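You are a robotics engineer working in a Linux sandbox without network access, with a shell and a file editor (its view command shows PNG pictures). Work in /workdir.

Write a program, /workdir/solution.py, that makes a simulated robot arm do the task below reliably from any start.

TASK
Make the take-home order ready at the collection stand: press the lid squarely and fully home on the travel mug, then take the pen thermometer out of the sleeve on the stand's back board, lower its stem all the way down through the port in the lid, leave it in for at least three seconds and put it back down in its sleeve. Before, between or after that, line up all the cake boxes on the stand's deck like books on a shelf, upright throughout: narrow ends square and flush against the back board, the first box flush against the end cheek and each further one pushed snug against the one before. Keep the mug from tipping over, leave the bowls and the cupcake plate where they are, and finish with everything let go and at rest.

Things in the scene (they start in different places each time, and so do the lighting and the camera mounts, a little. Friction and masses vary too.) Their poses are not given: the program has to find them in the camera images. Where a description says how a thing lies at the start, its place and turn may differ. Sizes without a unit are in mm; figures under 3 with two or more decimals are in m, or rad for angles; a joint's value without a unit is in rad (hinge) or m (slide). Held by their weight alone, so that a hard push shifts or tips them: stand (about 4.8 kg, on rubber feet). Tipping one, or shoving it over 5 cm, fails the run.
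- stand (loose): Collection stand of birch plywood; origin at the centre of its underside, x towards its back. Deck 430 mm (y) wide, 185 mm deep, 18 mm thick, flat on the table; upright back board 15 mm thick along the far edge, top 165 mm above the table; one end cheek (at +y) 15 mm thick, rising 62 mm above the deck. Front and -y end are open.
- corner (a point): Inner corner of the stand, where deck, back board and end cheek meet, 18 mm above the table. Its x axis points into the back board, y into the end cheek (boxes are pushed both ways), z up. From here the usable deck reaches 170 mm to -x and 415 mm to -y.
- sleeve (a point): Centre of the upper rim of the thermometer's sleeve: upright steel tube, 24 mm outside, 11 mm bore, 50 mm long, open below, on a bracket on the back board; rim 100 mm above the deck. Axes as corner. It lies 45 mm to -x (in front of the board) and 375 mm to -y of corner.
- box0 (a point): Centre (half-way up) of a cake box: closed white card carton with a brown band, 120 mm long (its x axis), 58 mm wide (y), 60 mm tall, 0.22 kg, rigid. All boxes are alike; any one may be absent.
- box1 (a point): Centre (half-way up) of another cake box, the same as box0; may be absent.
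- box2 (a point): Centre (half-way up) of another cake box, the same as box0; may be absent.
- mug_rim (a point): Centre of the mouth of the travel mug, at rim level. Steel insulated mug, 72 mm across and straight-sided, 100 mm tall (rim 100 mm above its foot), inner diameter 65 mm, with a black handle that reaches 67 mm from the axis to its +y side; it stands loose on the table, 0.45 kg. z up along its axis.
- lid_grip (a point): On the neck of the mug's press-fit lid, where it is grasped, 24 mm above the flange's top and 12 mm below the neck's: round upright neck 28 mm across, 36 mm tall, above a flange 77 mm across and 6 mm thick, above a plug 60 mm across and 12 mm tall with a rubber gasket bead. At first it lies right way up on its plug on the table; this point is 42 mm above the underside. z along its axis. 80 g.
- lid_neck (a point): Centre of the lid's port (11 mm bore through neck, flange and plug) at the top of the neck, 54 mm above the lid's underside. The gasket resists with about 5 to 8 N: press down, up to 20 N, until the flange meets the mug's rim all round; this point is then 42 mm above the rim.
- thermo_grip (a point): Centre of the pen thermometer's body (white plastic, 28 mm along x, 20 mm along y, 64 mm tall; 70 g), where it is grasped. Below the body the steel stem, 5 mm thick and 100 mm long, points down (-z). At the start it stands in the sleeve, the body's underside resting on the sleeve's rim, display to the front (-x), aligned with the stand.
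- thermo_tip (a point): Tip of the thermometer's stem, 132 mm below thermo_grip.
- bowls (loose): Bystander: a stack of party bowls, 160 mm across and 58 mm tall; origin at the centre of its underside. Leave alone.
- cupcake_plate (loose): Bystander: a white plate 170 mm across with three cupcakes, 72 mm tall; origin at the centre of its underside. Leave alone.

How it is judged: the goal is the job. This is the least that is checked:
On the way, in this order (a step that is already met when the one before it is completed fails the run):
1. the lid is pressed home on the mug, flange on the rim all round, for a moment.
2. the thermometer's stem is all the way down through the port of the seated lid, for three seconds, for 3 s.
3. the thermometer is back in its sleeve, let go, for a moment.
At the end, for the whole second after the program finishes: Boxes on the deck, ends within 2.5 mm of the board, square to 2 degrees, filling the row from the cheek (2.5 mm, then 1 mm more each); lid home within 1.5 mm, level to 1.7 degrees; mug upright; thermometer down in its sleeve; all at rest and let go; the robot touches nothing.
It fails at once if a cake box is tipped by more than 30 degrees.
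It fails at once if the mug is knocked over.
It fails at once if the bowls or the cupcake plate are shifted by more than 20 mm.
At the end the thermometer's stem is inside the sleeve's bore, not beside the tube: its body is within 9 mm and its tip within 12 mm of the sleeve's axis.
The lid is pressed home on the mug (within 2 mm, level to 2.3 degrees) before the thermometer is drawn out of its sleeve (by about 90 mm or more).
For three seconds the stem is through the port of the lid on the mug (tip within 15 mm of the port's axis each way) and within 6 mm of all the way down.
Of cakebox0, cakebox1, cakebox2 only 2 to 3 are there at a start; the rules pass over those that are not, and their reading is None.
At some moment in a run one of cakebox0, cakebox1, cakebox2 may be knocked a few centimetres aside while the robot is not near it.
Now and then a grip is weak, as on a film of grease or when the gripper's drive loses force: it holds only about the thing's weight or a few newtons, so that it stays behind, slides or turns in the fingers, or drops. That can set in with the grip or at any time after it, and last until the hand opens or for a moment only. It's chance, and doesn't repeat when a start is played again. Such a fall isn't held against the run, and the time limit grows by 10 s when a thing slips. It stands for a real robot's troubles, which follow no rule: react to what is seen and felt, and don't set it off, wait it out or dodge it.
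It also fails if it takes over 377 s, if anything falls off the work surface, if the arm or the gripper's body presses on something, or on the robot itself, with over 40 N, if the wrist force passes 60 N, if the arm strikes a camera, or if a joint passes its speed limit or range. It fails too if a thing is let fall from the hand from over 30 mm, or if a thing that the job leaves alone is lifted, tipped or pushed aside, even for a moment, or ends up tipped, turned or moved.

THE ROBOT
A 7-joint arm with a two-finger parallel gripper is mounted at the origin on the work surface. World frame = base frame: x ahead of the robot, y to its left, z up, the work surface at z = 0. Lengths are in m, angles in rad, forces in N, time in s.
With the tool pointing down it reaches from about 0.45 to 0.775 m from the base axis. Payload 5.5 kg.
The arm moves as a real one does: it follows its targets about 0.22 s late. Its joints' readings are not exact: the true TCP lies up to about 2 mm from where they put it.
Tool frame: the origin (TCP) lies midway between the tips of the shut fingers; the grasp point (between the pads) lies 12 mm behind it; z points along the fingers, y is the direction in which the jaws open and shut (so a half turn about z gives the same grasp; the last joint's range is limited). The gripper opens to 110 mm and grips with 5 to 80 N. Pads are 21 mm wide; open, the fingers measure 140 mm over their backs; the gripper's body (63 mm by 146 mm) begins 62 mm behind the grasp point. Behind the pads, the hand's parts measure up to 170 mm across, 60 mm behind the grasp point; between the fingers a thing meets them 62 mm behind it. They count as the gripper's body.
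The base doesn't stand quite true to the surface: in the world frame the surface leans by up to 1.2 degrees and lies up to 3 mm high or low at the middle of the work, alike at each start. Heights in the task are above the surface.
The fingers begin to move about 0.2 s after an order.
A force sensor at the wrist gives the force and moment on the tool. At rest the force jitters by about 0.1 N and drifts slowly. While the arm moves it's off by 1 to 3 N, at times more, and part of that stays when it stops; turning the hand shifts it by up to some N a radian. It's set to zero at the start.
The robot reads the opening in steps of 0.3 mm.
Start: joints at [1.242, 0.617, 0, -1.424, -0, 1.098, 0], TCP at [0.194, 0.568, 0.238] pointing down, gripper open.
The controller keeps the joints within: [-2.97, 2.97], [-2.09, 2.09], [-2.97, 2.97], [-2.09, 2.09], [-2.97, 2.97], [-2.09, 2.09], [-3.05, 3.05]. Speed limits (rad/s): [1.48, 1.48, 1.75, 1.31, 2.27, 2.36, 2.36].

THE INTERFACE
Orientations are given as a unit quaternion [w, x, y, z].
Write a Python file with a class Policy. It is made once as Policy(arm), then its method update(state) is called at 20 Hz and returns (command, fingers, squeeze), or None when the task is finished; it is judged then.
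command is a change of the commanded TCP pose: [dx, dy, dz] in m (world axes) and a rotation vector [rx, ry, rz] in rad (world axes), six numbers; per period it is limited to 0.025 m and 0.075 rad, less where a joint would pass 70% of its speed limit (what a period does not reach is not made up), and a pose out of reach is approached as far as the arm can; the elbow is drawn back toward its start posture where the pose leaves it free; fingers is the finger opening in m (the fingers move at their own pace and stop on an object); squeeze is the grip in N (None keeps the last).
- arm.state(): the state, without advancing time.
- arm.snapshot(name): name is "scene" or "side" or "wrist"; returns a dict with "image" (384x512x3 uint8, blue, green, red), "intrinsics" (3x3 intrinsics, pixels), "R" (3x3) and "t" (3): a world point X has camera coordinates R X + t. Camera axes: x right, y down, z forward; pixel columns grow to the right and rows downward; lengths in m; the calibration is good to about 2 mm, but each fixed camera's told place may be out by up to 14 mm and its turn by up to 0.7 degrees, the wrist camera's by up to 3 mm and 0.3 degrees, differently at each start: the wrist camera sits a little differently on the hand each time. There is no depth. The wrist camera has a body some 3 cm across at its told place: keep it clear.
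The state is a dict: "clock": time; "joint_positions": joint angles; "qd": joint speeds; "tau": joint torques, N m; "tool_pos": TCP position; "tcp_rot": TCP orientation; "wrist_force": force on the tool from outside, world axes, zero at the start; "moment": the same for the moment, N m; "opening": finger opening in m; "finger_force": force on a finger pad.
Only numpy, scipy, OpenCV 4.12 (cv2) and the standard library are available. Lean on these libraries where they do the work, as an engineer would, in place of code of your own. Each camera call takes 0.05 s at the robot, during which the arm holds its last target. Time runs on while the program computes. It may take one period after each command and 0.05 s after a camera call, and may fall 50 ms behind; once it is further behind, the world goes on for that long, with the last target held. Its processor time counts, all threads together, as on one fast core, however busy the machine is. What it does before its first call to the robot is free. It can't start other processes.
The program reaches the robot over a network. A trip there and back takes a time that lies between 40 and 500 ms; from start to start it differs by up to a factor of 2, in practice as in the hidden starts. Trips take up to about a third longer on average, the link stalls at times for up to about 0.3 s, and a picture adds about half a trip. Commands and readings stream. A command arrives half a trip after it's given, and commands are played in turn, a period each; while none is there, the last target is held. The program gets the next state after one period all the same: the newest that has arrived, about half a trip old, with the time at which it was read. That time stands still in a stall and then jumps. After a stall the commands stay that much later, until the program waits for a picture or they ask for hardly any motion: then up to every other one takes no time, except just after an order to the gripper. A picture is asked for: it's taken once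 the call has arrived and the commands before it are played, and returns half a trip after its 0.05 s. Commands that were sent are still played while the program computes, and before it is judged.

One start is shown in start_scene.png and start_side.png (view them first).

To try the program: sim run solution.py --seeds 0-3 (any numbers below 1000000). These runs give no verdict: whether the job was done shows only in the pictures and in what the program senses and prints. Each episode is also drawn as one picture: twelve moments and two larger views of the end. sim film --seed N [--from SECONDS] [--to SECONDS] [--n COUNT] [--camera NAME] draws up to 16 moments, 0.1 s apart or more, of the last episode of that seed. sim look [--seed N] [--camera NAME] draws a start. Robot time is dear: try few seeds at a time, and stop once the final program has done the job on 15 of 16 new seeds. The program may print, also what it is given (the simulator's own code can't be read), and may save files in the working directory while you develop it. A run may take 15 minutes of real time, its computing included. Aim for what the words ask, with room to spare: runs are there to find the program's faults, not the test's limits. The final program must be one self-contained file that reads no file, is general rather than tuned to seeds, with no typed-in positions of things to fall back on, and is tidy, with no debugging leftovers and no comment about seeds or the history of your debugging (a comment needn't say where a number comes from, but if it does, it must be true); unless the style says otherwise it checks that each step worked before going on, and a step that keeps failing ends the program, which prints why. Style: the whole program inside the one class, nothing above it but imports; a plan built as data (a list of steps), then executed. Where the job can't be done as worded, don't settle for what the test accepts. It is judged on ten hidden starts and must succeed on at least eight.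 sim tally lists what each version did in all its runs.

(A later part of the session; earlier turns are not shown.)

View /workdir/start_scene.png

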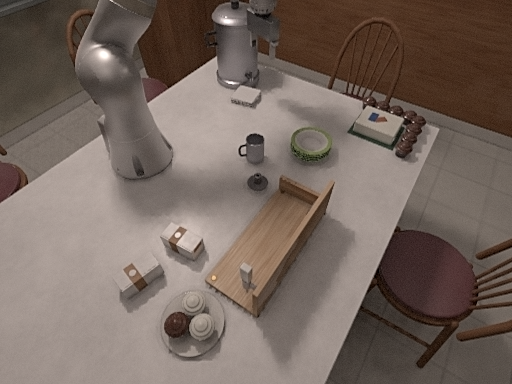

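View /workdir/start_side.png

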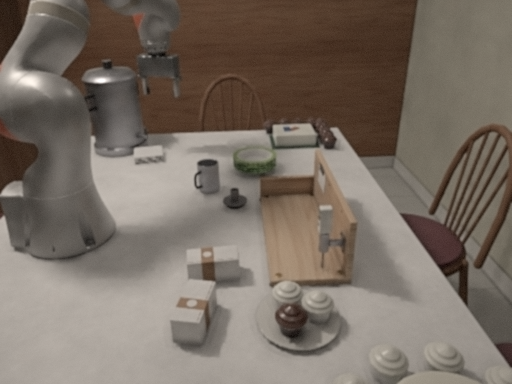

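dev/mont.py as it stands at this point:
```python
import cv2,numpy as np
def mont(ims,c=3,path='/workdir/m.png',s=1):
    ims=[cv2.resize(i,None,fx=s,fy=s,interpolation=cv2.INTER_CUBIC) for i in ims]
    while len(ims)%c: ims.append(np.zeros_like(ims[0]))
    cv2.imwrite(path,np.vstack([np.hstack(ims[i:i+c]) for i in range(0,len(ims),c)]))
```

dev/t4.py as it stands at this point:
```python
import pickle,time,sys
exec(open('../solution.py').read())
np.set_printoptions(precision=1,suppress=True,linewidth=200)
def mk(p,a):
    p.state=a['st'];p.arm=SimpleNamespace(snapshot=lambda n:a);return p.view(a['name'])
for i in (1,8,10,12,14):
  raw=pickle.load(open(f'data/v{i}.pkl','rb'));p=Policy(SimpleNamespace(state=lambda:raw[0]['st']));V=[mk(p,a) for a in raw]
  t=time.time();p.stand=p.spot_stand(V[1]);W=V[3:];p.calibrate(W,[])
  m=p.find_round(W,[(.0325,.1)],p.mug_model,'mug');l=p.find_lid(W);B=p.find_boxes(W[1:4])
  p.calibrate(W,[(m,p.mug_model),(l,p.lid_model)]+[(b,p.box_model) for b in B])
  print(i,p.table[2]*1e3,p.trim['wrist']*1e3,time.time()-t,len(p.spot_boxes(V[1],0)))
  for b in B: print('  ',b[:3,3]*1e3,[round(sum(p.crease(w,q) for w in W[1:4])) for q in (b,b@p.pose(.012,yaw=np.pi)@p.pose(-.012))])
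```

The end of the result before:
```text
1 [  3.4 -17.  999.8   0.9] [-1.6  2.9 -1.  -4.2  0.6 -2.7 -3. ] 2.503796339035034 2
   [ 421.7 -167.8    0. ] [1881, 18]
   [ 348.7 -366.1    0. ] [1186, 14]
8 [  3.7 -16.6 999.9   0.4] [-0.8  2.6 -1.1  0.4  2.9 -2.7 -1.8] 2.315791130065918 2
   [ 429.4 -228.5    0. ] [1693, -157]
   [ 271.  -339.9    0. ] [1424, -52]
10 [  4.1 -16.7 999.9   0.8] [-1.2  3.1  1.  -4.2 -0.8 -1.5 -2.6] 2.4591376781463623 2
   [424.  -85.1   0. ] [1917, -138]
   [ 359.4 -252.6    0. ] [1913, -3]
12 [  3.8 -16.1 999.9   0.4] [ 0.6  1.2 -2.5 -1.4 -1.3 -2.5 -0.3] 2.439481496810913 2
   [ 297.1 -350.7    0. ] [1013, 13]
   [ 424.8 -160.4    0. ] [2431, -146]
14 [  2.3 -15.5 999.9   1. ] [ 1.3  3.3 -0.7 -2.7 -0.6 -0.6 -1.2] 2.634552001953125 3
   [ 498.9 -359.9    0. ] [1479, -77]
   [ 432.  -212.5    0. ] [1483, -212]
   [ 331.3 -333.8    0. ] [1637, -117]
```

```bash
cd /workdir; time sim run dev/dbg.py --seeds 14 2>&1 | cut -c1-170
```

```text
seed 14: ran (149.13 s, 3.55 s of it while the program computed)
  peaks (forces smoothed over 0.04 s; joint_speed as a share of its limit): {'wrist_N': 23.28, 'joint_speed': 0.49}
  printed:
      18.2 # 8 mug () [-0.  -0.3] [ 62. 100.   0.   0.   0.   0.   0.]
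      18.2 # 8 lid () [-0.4  0.6] [84. 86. 78.  0.  0. 10. 86.]
      18.2 key e0c4c table [  2.5 -15.3 999.9   0.9] trim [ 1.3  3.3 -0.8 -2.6 -0.5 -0.5 -1.5] things 5
      24.9 # 9 mug () [2.1 1.9] [75.]
      27.5 # 10 lid () [ 0.6 -0.2] [83.]
      30.5 jaws 28.1 7.0
    31 s: try 1 to press the lid home failed: it slipped out of the fingers
      43.8 # 15 mug () [1.8 1.3] [77. 77. 45.  0.  0.]
      43.8 # 15 lid () [-1.   0.2] [ 0. 88. 86. 81.  0.]
      48.5 # 16 mug () [0.4 0.1] [75.]
      51.2 # 17 lid () [ 0.5 -0.1] [83.]
      54.2 jaws 26.6 7.0
      57.4 # 18 lid ('xyz',) [-0.6 -0.3 -3.9] [72.]
      62.0 feel 17.0 went 17.2 F 5.9 [-1.4 -0.1  5.4]
      64.5 resync [ 0.1  0.2  0.5  0.3 -0.3  0.1]
      64.5 feel 3.0 went 2.5 F 23.3 [-3.1 -3.  23.3]
      67.7 resync [-0.1 -0.2 -0.5 -0.3  0.3 -0. ]
      70.2 # 20 lid ('xyzPR',) [  0.5   0.   -5.1 -15.2  -4.8] [90. 83.]
      74.0 # 21 thermometer ('xyY',) [ 0.2  0.5 -4.9] [58.]
      77.3 jaws 19.8 10.0
      87.2 feel 9.0 went 8.8 F 0.1 [ 0.2  0.1 -0.1]
      92.2 resync [ 0.1  0.1  0.5  0.2 -0.3 -0. ]
      92.2 feel 8.0 went 1.4 F 20.7 [-2.2 -3.5 20.7]
     103.2 feel 9.0 went 8.8 F 0.2 [-0.1  0.1 -0.2]
     107.6 feel 8.0 went 3.4 F 12.8 [-2.8  0.7 12.7]
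     111.5 resync [-0.1 -0.1 -0.5 -0.2  0.2  0. ]
     112.2 # 28 thermometer ('xyY',) [-0.1 -0.1  3. ] [47.]
    112 s: try 1 to put the thermometer back failed: the thermometer is not seen where it should be
     117.5 feel 9.0 went 8.8 F 0.2 [0.  0.2 0.1]
     124.3 feel 8.0 went 8.0 F 0.3 [0.1 0.  0.1]
    124 s: try 2 to put the thermometer back failed: the thermometer does not come to rest
     129.2 feel 9.0 went 8.8 F 0.2 [-0.   0.2 -0.1]
     136.0 feel 8.0 went 8.0 F 0.2 [-0.1 -0.1 -0. ]
    136 s: try 3 to put the thermometer back failed: the thermometer does not come to rest
     140.8 feel 9.0 went 8.8 F 0.2 [ 0.1  0.1 -0. ]
     147.6 feel 8.0 went 8.0 F 0.2 [-0.   0.2  0. ]
    148 s: try 4 to put the thermometer back failed: the thermometer does not come to rest
    Giving up: could not put the thermometer back.
seed 14 drawn, picture: /workdir/pics/film_24_14.png
1 run

real	2m11.070s
user	0m0.022s
sys	0m0.009s
```

```bash
cd /workdir/dev; cat > show.py <<'E'
import pickle,sys
from mont import *
sh,log=pickle.load(open(f'data/r_{sys.argv[1]}.pkl','rb'))
ims=[]
for i in eval(sys.argv[2]):
    im=(sh[i]['image']*1.4).clip(0,255).astype('u1');cv2.putText(im,f"{i} {sh[i]['st']['clock']:.0f}s",(5,20),0,.6,(0,0,255),2);ims.append(im)
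mont(ims,int(sys.argv[3]) if len(sys.argv)>3 else 4,s=4/int(sys.argv[3]) if len(sys.argv)>3 else 1)
E
cat > lg.py <<'E'
import pickle,sys,numpy as np
sh,log=pickle.load(open(f'data/r_{sys.argv[1]}.pkl','rb'))
np.set_printoptions(precision=1,suppress=True)
for st,g,w,q,l in log[::int(sys.argv[4])]:
    if float(sys.argv[2])<st['clock']<float(sys.argv[3]): print(round(st['clock'],2),st['tool_pos']*1e3,round(g[2,3]*1e3,1),st['wrist_force'],round(st['opening']*1e3,1),round(w*1e3),round(st['finger_force'],1),q)
E
python3 show.py e0c4c "[9,10,11,17,18,19,20,21,22,23,24,25,26,27,28,29]"; python3 lg.py e0c4c 29.5 32 2;python3 lg.py e0c4c 53 66 4
```

View /workdir/m.png

```text
29.52 [438.1 110.9  32.7] 31.3 [-0.1  0.5 -0.1] 50.0 50 0.0 10.0
29.6 [438.1 110.8  32. ] 31.3 [-0.2  0.4  0.1] 50.0 50 0.0 10.0
29.73 [438.1 110.8  31.5] 31.3 [-0.1  0.5 -0.1] 50.0 38 0.0 7
29.82 [438.1 110.9  31.4] 31.3 [-0.2  0.6 -0.1] 50.0 26 0.0 7
29.92 [438.1 110.8  31.4] 31.3 [-0.2  0.5 -0. ] 50.0 14 0.0 7
30.02 [438.1 110.9  31.4] 31.3 [-0.1  0.5  0.1] 50.0 3 0.0 7
30.12 [438.1 110.9  31.3] 31.3 [-0.2  0.5  0.1] 44.1 3 0.0 7
30.22 [438.1 110.9  31.3] 31.3 [-0.2  0.5  0.1] 32.9 3 0.0 7
30.32 [438.1 110.8  31.3] 31.3 [-0.2  0.4  0.3] 28.1 3 7.0 7
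30.43 [438.1 110.8  31.3] 31.3 [-0.3  0.4  0.2] 28.1 3 7.0 7
30.52 [438.1 110.8  31.3] 32.3 [-0.2  0.4  0.3] 28.1 3 7.0 7
30.62 [438.1 110.8  31.3] 39.7 [-0.3  0.4  0.2] 26.6 3 7.0 7
30.72 [438.1 110.8  31.3] 52.7 [-0.1  0.5  0.2] 26.6 3 7.0 7
30.82 [438.1 110.8  31.4] 69.7 [-0.3  0.3 -0.7] 26.6 3 7.0 7
30.93 [438.  110.9  32.9] 88.9 [ 0.   0.6 -1.5] 26.6 3 7.0 7
31.02 [438.  110.9  38.3] 108.5 [-0.3  0.3 -1.4] 26.6 3 7.0 7
31.12 [438.  111.1  48.5] 126.8 [-0.6  0.1 -1.4] 26.6 3 7.0 7
31.23 [438.2 111.4  62.8] 130.6 [-1.   1.  -0.6] 8.9 3 0.0 7
31.32 [438.3 111.7  80. ] 140.6 [-0.3  0.6 -0.8] 3.8 3 0.0 7
31.43 [438.4 112.1  98.4] 154.8 [-0.3  1.  -0.3] 3.0 3 0.0 7
31.52 [438.4 112.3 113.3] 171.1 [-0.7  0.6  1.9] 3.0 3 0.0 7
31.62 [438.2 112.4 125.2] 187.3 [-0.8  0.7 -0.6] 3.0 3 0.0 7
31.73 [438.  112.5 135.8] 201.5 [ 0.   0.7 -0.7] 3.0 3 0.0 7
31.82 [438.  112.7 147.4] 211.5 [-0.1  0.8 -1.5] 3.0 3 0.0 7
31.92 [438. 113. 162.] 215.3 [-0.3  0.7 -0.7] 3.0 3 0.0 7
53.17 [437.4 110.6  32.4] 31.3 [-0.1  0.3 -0.3] 50.0 50 0.0 7
53.39 [437.4 110.6  31.5] 31.3 [-0.3  0.4  0.2] 50.0 38 0.0 7
53.59 [437.4 110.6  31.4] 31.3 [-0.3  0.4 -0. ] 50.0 14 0.0 7
53.79 [437.4 110.6  31.3] 31.3 [-0.2  0.4  0.1] 46.2 3 0.0 7
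53.99 [437.4 110.6  31.3] 31.3 [-0.2  0.4  0.6] 26.6 3 7.0 7
54.19 [437.4 110.6  31.3] 31.3 [-0.3  0.5  0.6] 26.6 3 7.0 7
54.39 [437.4 110.6  31.3] 45.6 [-0.3  0.5  0.5] 26.6 3 7.0 7
54.58 [437.4 110.6  31.6] 79.2 [-0.1  0.3 -1.3] 26.6 3 7.0 7
54.79 [437.3 110.7  41.9] 117.9 [-0.4  0.1 -2.3] 26.6 3 7.0 7
54.99 [437.5 111.2  69.7] 148.0 [-0.4  0.9 -1.3] 26.6 3 7.0 7
55.19 [437.7 111.8 106.1] 156.3 [-1.   0.5 -0.8] 26.6 3 7.0 7
55.39 [437.6 112.3 138. ] 156.0 [-0.4  0.3 -0.4] 26.6 3 7.0 7
55.58 [437.3 113.5 152.6] 155.3 [-0.1 -0.9 -0.1] 26.6 3 7.0 7
55.79 [436.3 129.7 155.5] 154.4 [-0.2 -1.1 -0.4] 26.6 3 7.0 7
55.99 [432.2 166.8 155.4] 153.4 [ 0.5  0.  -0.5] 26.6 3 7.0 7
56.19 [421.1 219.1 154.6] 152.6 [ 1.2  0.6 -0.2] 26.6 3 7.0 7
56.38 [402.1 274.6 153.8] 152.0 [ 0.9  1.  -0.7] 26.6 3 7.0 7
56.59 [374.6 330.5 152.9] 151.7 [ 0.6  0.3 -0.3] 26.6 3 7.0 7
56.78 [349.8 369.3 152.2] 151.7 [-1.1  1.5 -0.9] 26.6 3 7.0 7
56.98 [334.2 390.2 151.8] 151.7 [-1.1  1.2 -0.4] 26.6 3 7.0 7
57.19 [330.4 395.  151.7] 151.7 [-0.3  0.3 -0.7] 26.6 3 7.0 7
57.39 [329.9 395.6 151.7] 151.7 [-0.1  0.3 -0.8] 26.6 3 7.0 7
57.91 [329.8 395.7 151.7] 142.2 [-0.1  0.3 -0.8] 26.6 3 7.0 7
58.13 [329.9 395.8 151.3] 132.6 [-0.2  0.4 -0.3] 26.6 3 7.0 7
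58.33 [330.1 395.8 144.4] 132.6 [-0.4  0.9 -0.1] 26.6 3 7.0 7
58.53 [330.3 395.7 135.4] 132.6 [-0.2  0.3 -1.5] 26.6 3 7.0 7
58.73 [330.4 395.8 133. ] 132.6 [-0.2  0.3 -0.9] 26.6 3 7.0 7
58.92 [330.4 395.8 132.7] 132.6 [-0.1  0.3 -0.7] 26.6 3 7.0 7
59.13 [330.5 395.8 132.6] 131.2 [-0.2  0.4 -0.7] 26.6 3 7.0 7
59.33 [330.5 395.8 132.5] 129.8 [-0.2  0.2 -0.6] 26.6 3 7.0 7
59.52 [330.4 395.8 131.5] 128.4 [-0.   0.3 -0.7] 26.6 3 7.0 7
59.73 [330.5 395.7 130.2] 127.0 [-0.2  0.1 -0.5] 26.6 3 7.0 7
59.93 [330.5 395.7 128.8] 125.6 [-0.3  0.5 -0.6] 26.6 3 7.0 7
60.12 [330.5 395.7 127.4] 124.2 [-0.2  0.4 -0.7] 26.6 3 7.0 7
60.33 [330.5 395.7 126. ] 122.8 [-0.2  0.5 -0.8] 26.6 3 7.0 7
60.53 [330.5 395.7 124.6] 121.4 [-0.2  0.5 -0.7] 26.6 3 7.0 7
60.73 [330.5 395.6 123.2] 120.0 [-0.2  0.2 -0.9] 26.6 3 7.0 7
60.92 [330.5 395.6 121.9] 118.6 [-0.6  0.5  0.3] 26.6 3 7.0 7
61.13 [330.5 395.7 120.5] 117.2 [-1.7  0.8  3.2] 26.6 3 7.0 7
61.33 [330.5 395.7 119.2] 115.8 [-1.6  0.1  5. ] 26.6 3 7.0 7
61.52 [330.5 395.6 117.8] 115.5 [-1.7  0.1  5.3] 26.6 3 7.0 7
61.73 [330.5 395.6 116.6] 115.5 [-1.6 -0.   5.6] 26.6 3 7.0 7
61.93 [330.5 395.6 115.8] 115.5 [-1.6  0.1  5.1] 26.6 3 7.0 7
62.13 [330.5 395.6 115.6] 114.9 [-1.6  0.1  4.9] 26.6 3 7.0 10.5
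62.33 [330.5 395.6 115.5] 114.3 [-1.4  0.2  4.7] 26.6 3 10.5 10.5
62.52 [330.5 395.6 115.2] 113.7 [-1.5 -0.   5.2] 26.6 3 10.5 10.5
62.71 [330.5 395.6 114.6] 113.1 [-1.5  0.1  5.6] 26.6 3 10.5 10.5
62.93 [330.5 395.6 114. ] 112.5 [-1.8  0.3  6.6] 26.6 3 10.5 10.5
63.13 [330.5 395.7 113.7] 112.5 [-4.3 -1.9 20.9] 26.6 3 10.5 10.5
63.33 [330.6 395.7 113.2] 112.5 [-3.4 -2.1 21.5] 26.6 3 10.5 10.5
63.53 [330.6 395.7 113. ] 112.5 [-3.2 -2.2 20.8] 26.6 3 10.5 10.5
63.73 [330.6 395.7 113. ] 112.5 [-3.5 -2.4 22.8] 26.6 3 10.5 10.5
63.93 [330.6 395.7 113. ] 112.5 [-3.6 -2.5 22.9] 26.6 3 10.5 10.5
64.13 [330.6 395.7 113. ] 112.5 [-3.4 -2.5 22.6] 26.6 3 10.5 10.5
64.32 [330.6 395.7 113. ] 112.5 [-3.4 -2.5 22.5] 26.6 3 10.5 10.5
64.53 [330.6 395.7 113. ] 113.0 [-3.2 -2.7 22.5] 26.6 33 10.5 10
64.73 [330.6 395.7 113. ] 113.0 [-3.3 -2.6 22.6] 26.6 50 10.5 10
64.93 [330.6 395.7 112.9] 113.0 [-3.1 -2.4 21. ] 26.6 50 10.0 10
65.12 [330.5 395.5 112.5] 113.0 [-0.2  0.2  0.2] 46.2 50 0.0 10
65.33 [330.5 395.5 112.5] 126.6 [-0.2  0.3  0.1] 50.0 50 0.0 10
65.53 [330.5 395.5 112.7] 155.7 [-0.2  0.2 -0.4] 50.0 50 0.0 10
65.73 [330.4 395.6 122.5] 182.6 [-0.   0.4 -0.9] 50.0 50 0.0 10
65.92 [330.5 396.1 144.5] 190.7 [-0.2  1.  -0.4] 50.0 56 0.0 10
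```

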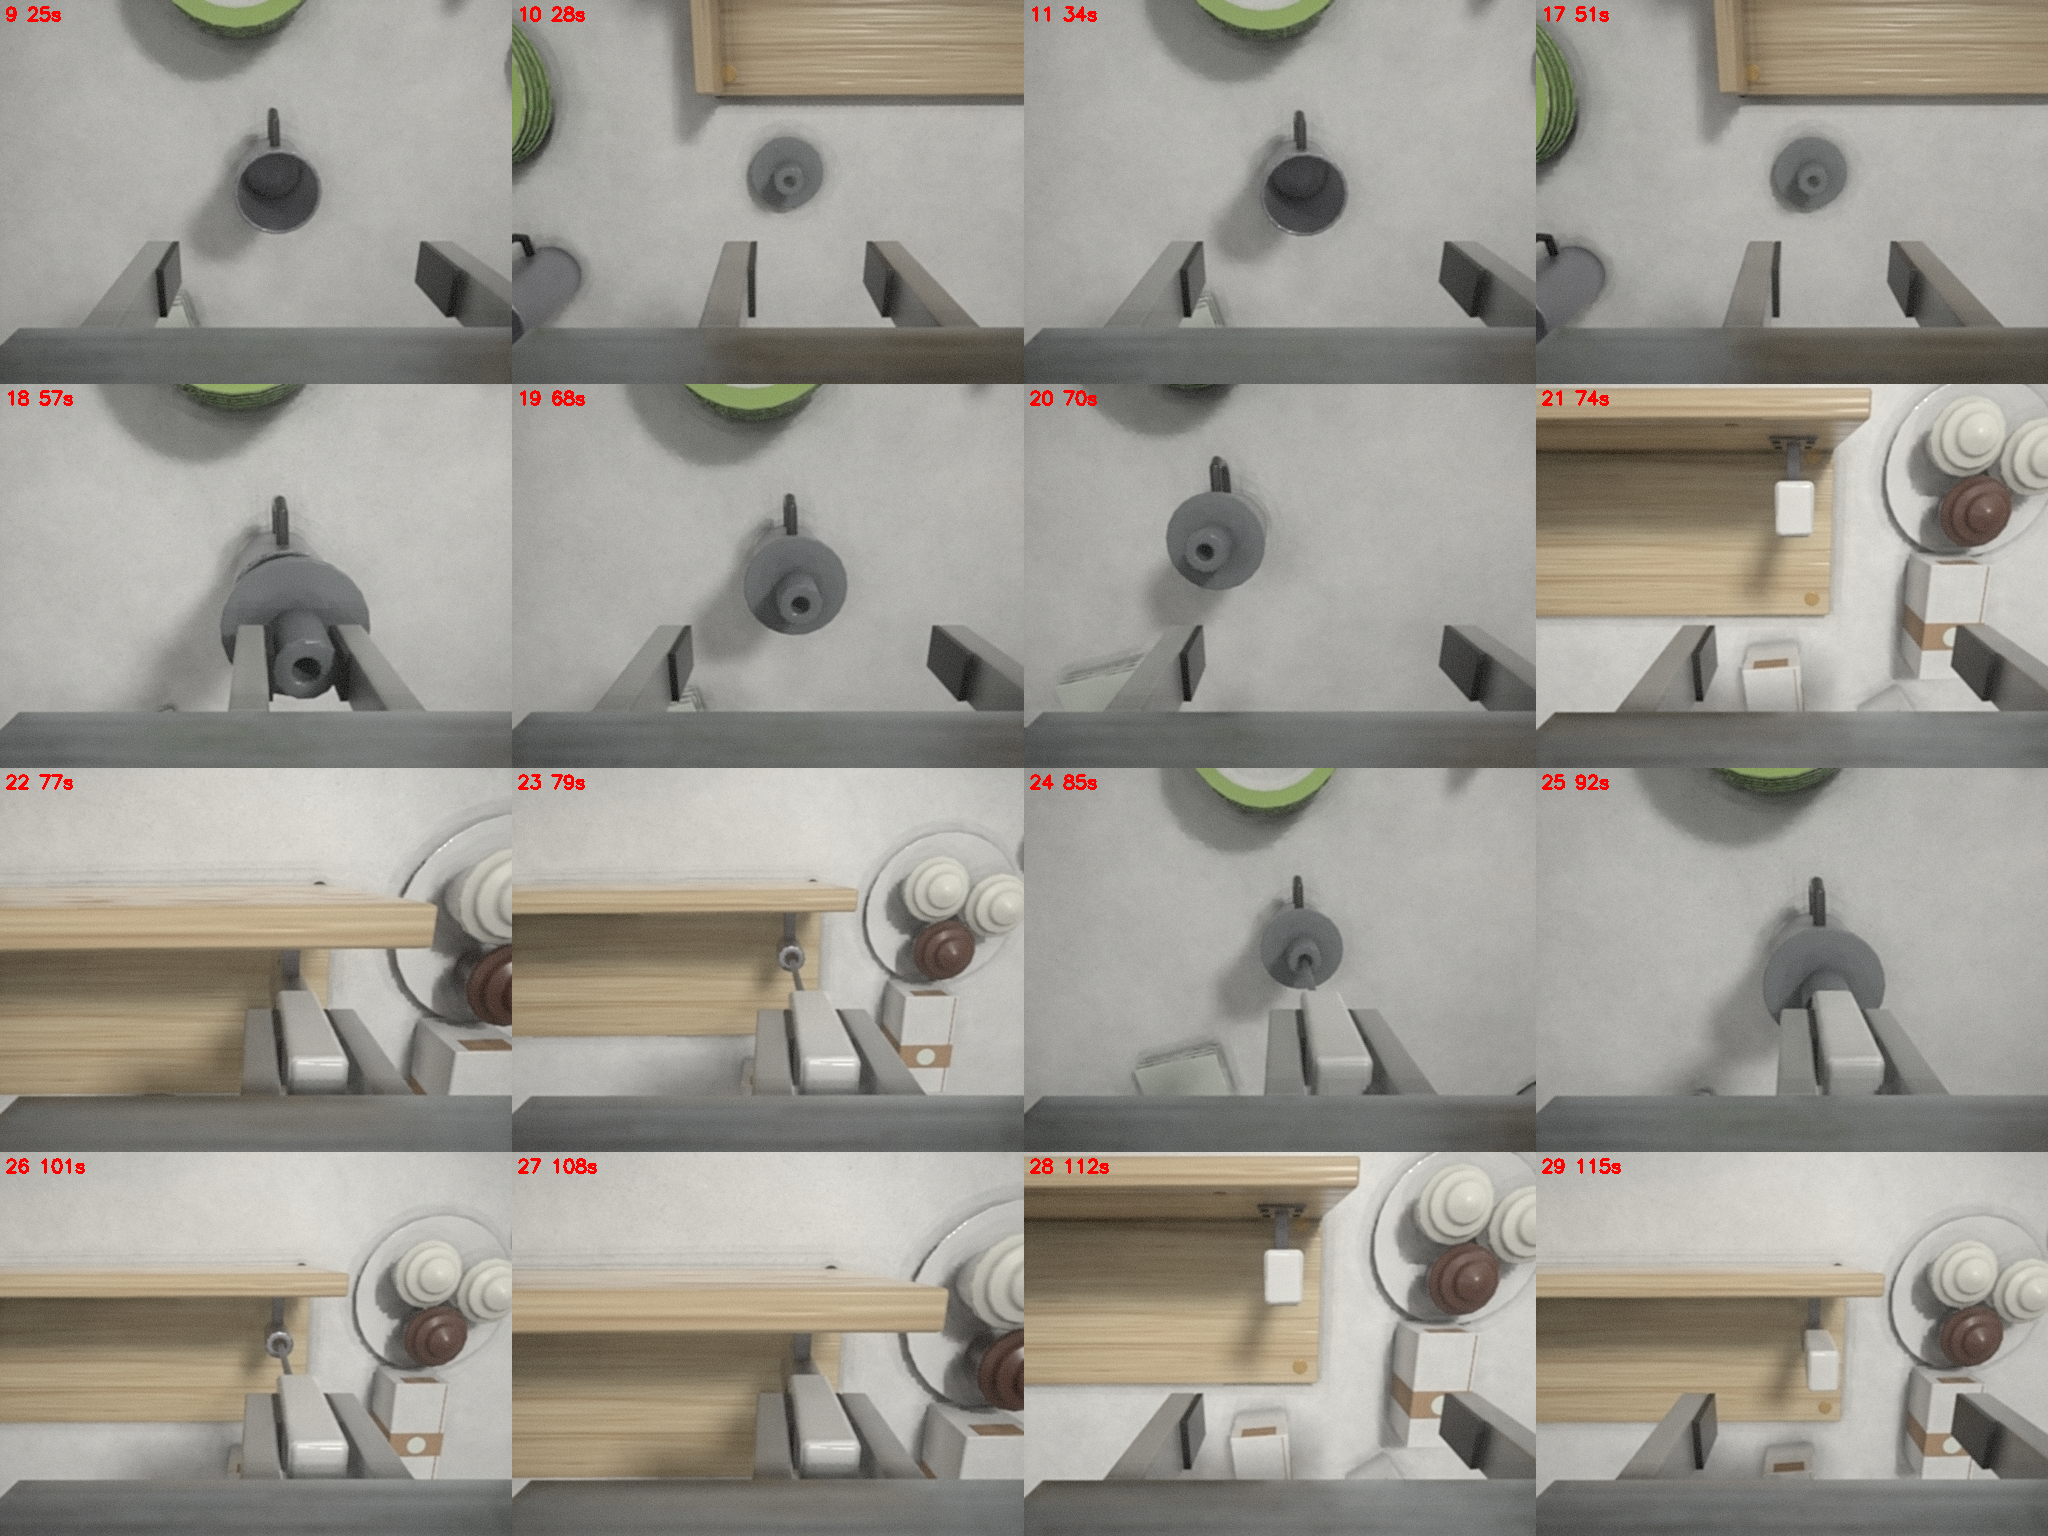

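```bash
cd /workdir/dev; cat > rp.py <<'E'
import pickle,time,sys
from mont import *
exec(open('../solution.py').read())
np.set_printoptions(precision=2,suppress=True,linewidth=200)
def load(key):
    sh,log=pickle.load(open(f'data/r_{key}.pkl','rb'));p=Policy(SimpleNamespace(state=lambda:sh[0]['st']))
    for k,v in sh[-1]['ctx'].items(): setattr(p,k,v)
    p.trim=sh[-1]['trim'];V=[]
    for a in sh:
        p.state=a['st'];p.arm=SimpleNamespace(snapshot=lambda n:a);V.append(p.view(a['name']));V[-1].image=a['image'];V[-1].ctx=a['ctx']
    return p,V
def crop(p,v,P,pts,w=70,centre=None):
    uv=p.project(v,P,pts);c=(uv.mean(0) if centre is None else np.array(centre)).round();k=330/w
    im=cv2.warpAffine((v.image*1.5).clip(0,255).astype('u1'),np.array([[k,0,330-k*c[0]],[0,k,330-k*c[1]]]),(660,660),flags=cv2.INTER_CUBIC)
    for u in (uv-c)*k+330: cv2.circle(im,tuple(u.round().astype(int).tolist()),1,(0,0,255),-1)
    return im
E
cat > t5.py <<'E'
exec(open('rp.py').read())
p,V=load('e0c4c');mug=V[19].ctx['mug'];lid=p.find_lid(V[2:9])
def ringfit(vs,c,r,z,sign,zs=.01):
    def pl(v): return p.pose(v[0],v[1],v[2])@np.diag([v[3],v[3],1,1])
    x,a=p.fit([(V[i],pl,lambda w,P:[(p.ring(r,0),w.grey,sign,w.free)]) for i in vs],[*c[:2,3],z,1],np.array([.01,.01,zs,.1]),(4,3,2,2));print(vs,r,z,'->',x[:3]*1e3,x[3]*r*1e3,np.array(a))
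ringfit([19,20],mug,.0385,.106,0);ringfit([19,20],mug,.0055,.142,-1);ringfit([19,20],mug,.0385,.106,0,1e-5);ringfit([19,20],mug,.0055,.142,-1,1e-5)
ringfit([2,3,4,8,10],lid,.0385,.018,0);ringfit([2,3,4,8,10],lid,.0055,.054,-1)
ringfit([2,3,9],mug,.0325,.1,-1);ringfit([9],mug,.0325,.1,-1,1e-5);ringfit([2],mug,.0325,.1,-1,1e-5);ringfit([9],mug,.036,.1,-1,1e-5)
L=np.vstack([p.ring(.0385,.018),p.ring(.0055,.054,count=16),p.ring(.014,.054,count=24)])[:,0]
M=np.vstack([p.ring(.0325,.1),p.ring(.036,.1)])[:,0]
H=np.linalg.inv(p.table)@V[18].tool
pen=p.block_edges(p.PEN)[:,0];pen=np.vstack([pen,[(0,0,-.1)]])
mont([crop(p,V[19],mug@p.pose(z=.088),L),crop(p,V[18],H@np.linalg.inv(p.down(z=.031)),L,90),crop(p,V[9],mug,M,55),crop(p,V[21],p.sleeve(),pen,50),crop(p,V[23],np.linalg.inv(p.table)@V[23].tool@p.pen_in_hand,pen,90,(290,260)),crop(p,V[24],np.linalg.inv(p.table)@V[24].tool@p.pen_in_hand,pen,90,(290,260))],3)
E
python3 t5.py
```

View /workdir/m.png

```text
[19, 20] 0.0385 0.106 -> [330.76 393.49 102.3 ] 37.98621557381276 [0.96 0.92]
[19, 20] 0.0055 0.142 -> [330.82 393.44 140.03] 5.730307745116834 [1. 1.]
[19, 20] 0.0385 0.106 -> [331.58 393.21 106.  ] 37.24650676808471 [0.81 0.9 ]
[19, 20] 0.0055 0.142 -> [331.33 393.28 142.  ] 5.677163792147841 [1. 1.]
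[2, 3, 4, 8, 10] 0.0385 0.018 -> [437.34 110.67  15.89] 38.765846255167254 [0.71 0.77 0.73 0.79 0.71]
[2, 3, 4, 8, 10] 0.0055 0.054 -> [437.91 110.26  54.5 ] 5.286665138369203 [1. 1. 1. 1. 1.]
[2, 3, 9] 0.0325 0.1 -> [327.87 393.34  99.56] 33.61658601387503 [0.71 1.   0.71]
[9] 0.0325 0.1 -> [328.64 393.03 100.  ] 33.62107209097066 [0.71]
[2] 0.0325 0.1 -> [329.28 393.18 100.  ] 32.31592986270161 [0.75]
[9] 0.036 0.1 -> [330.01 394.64 100.  ] 35.557797386276775 [0.6]
```

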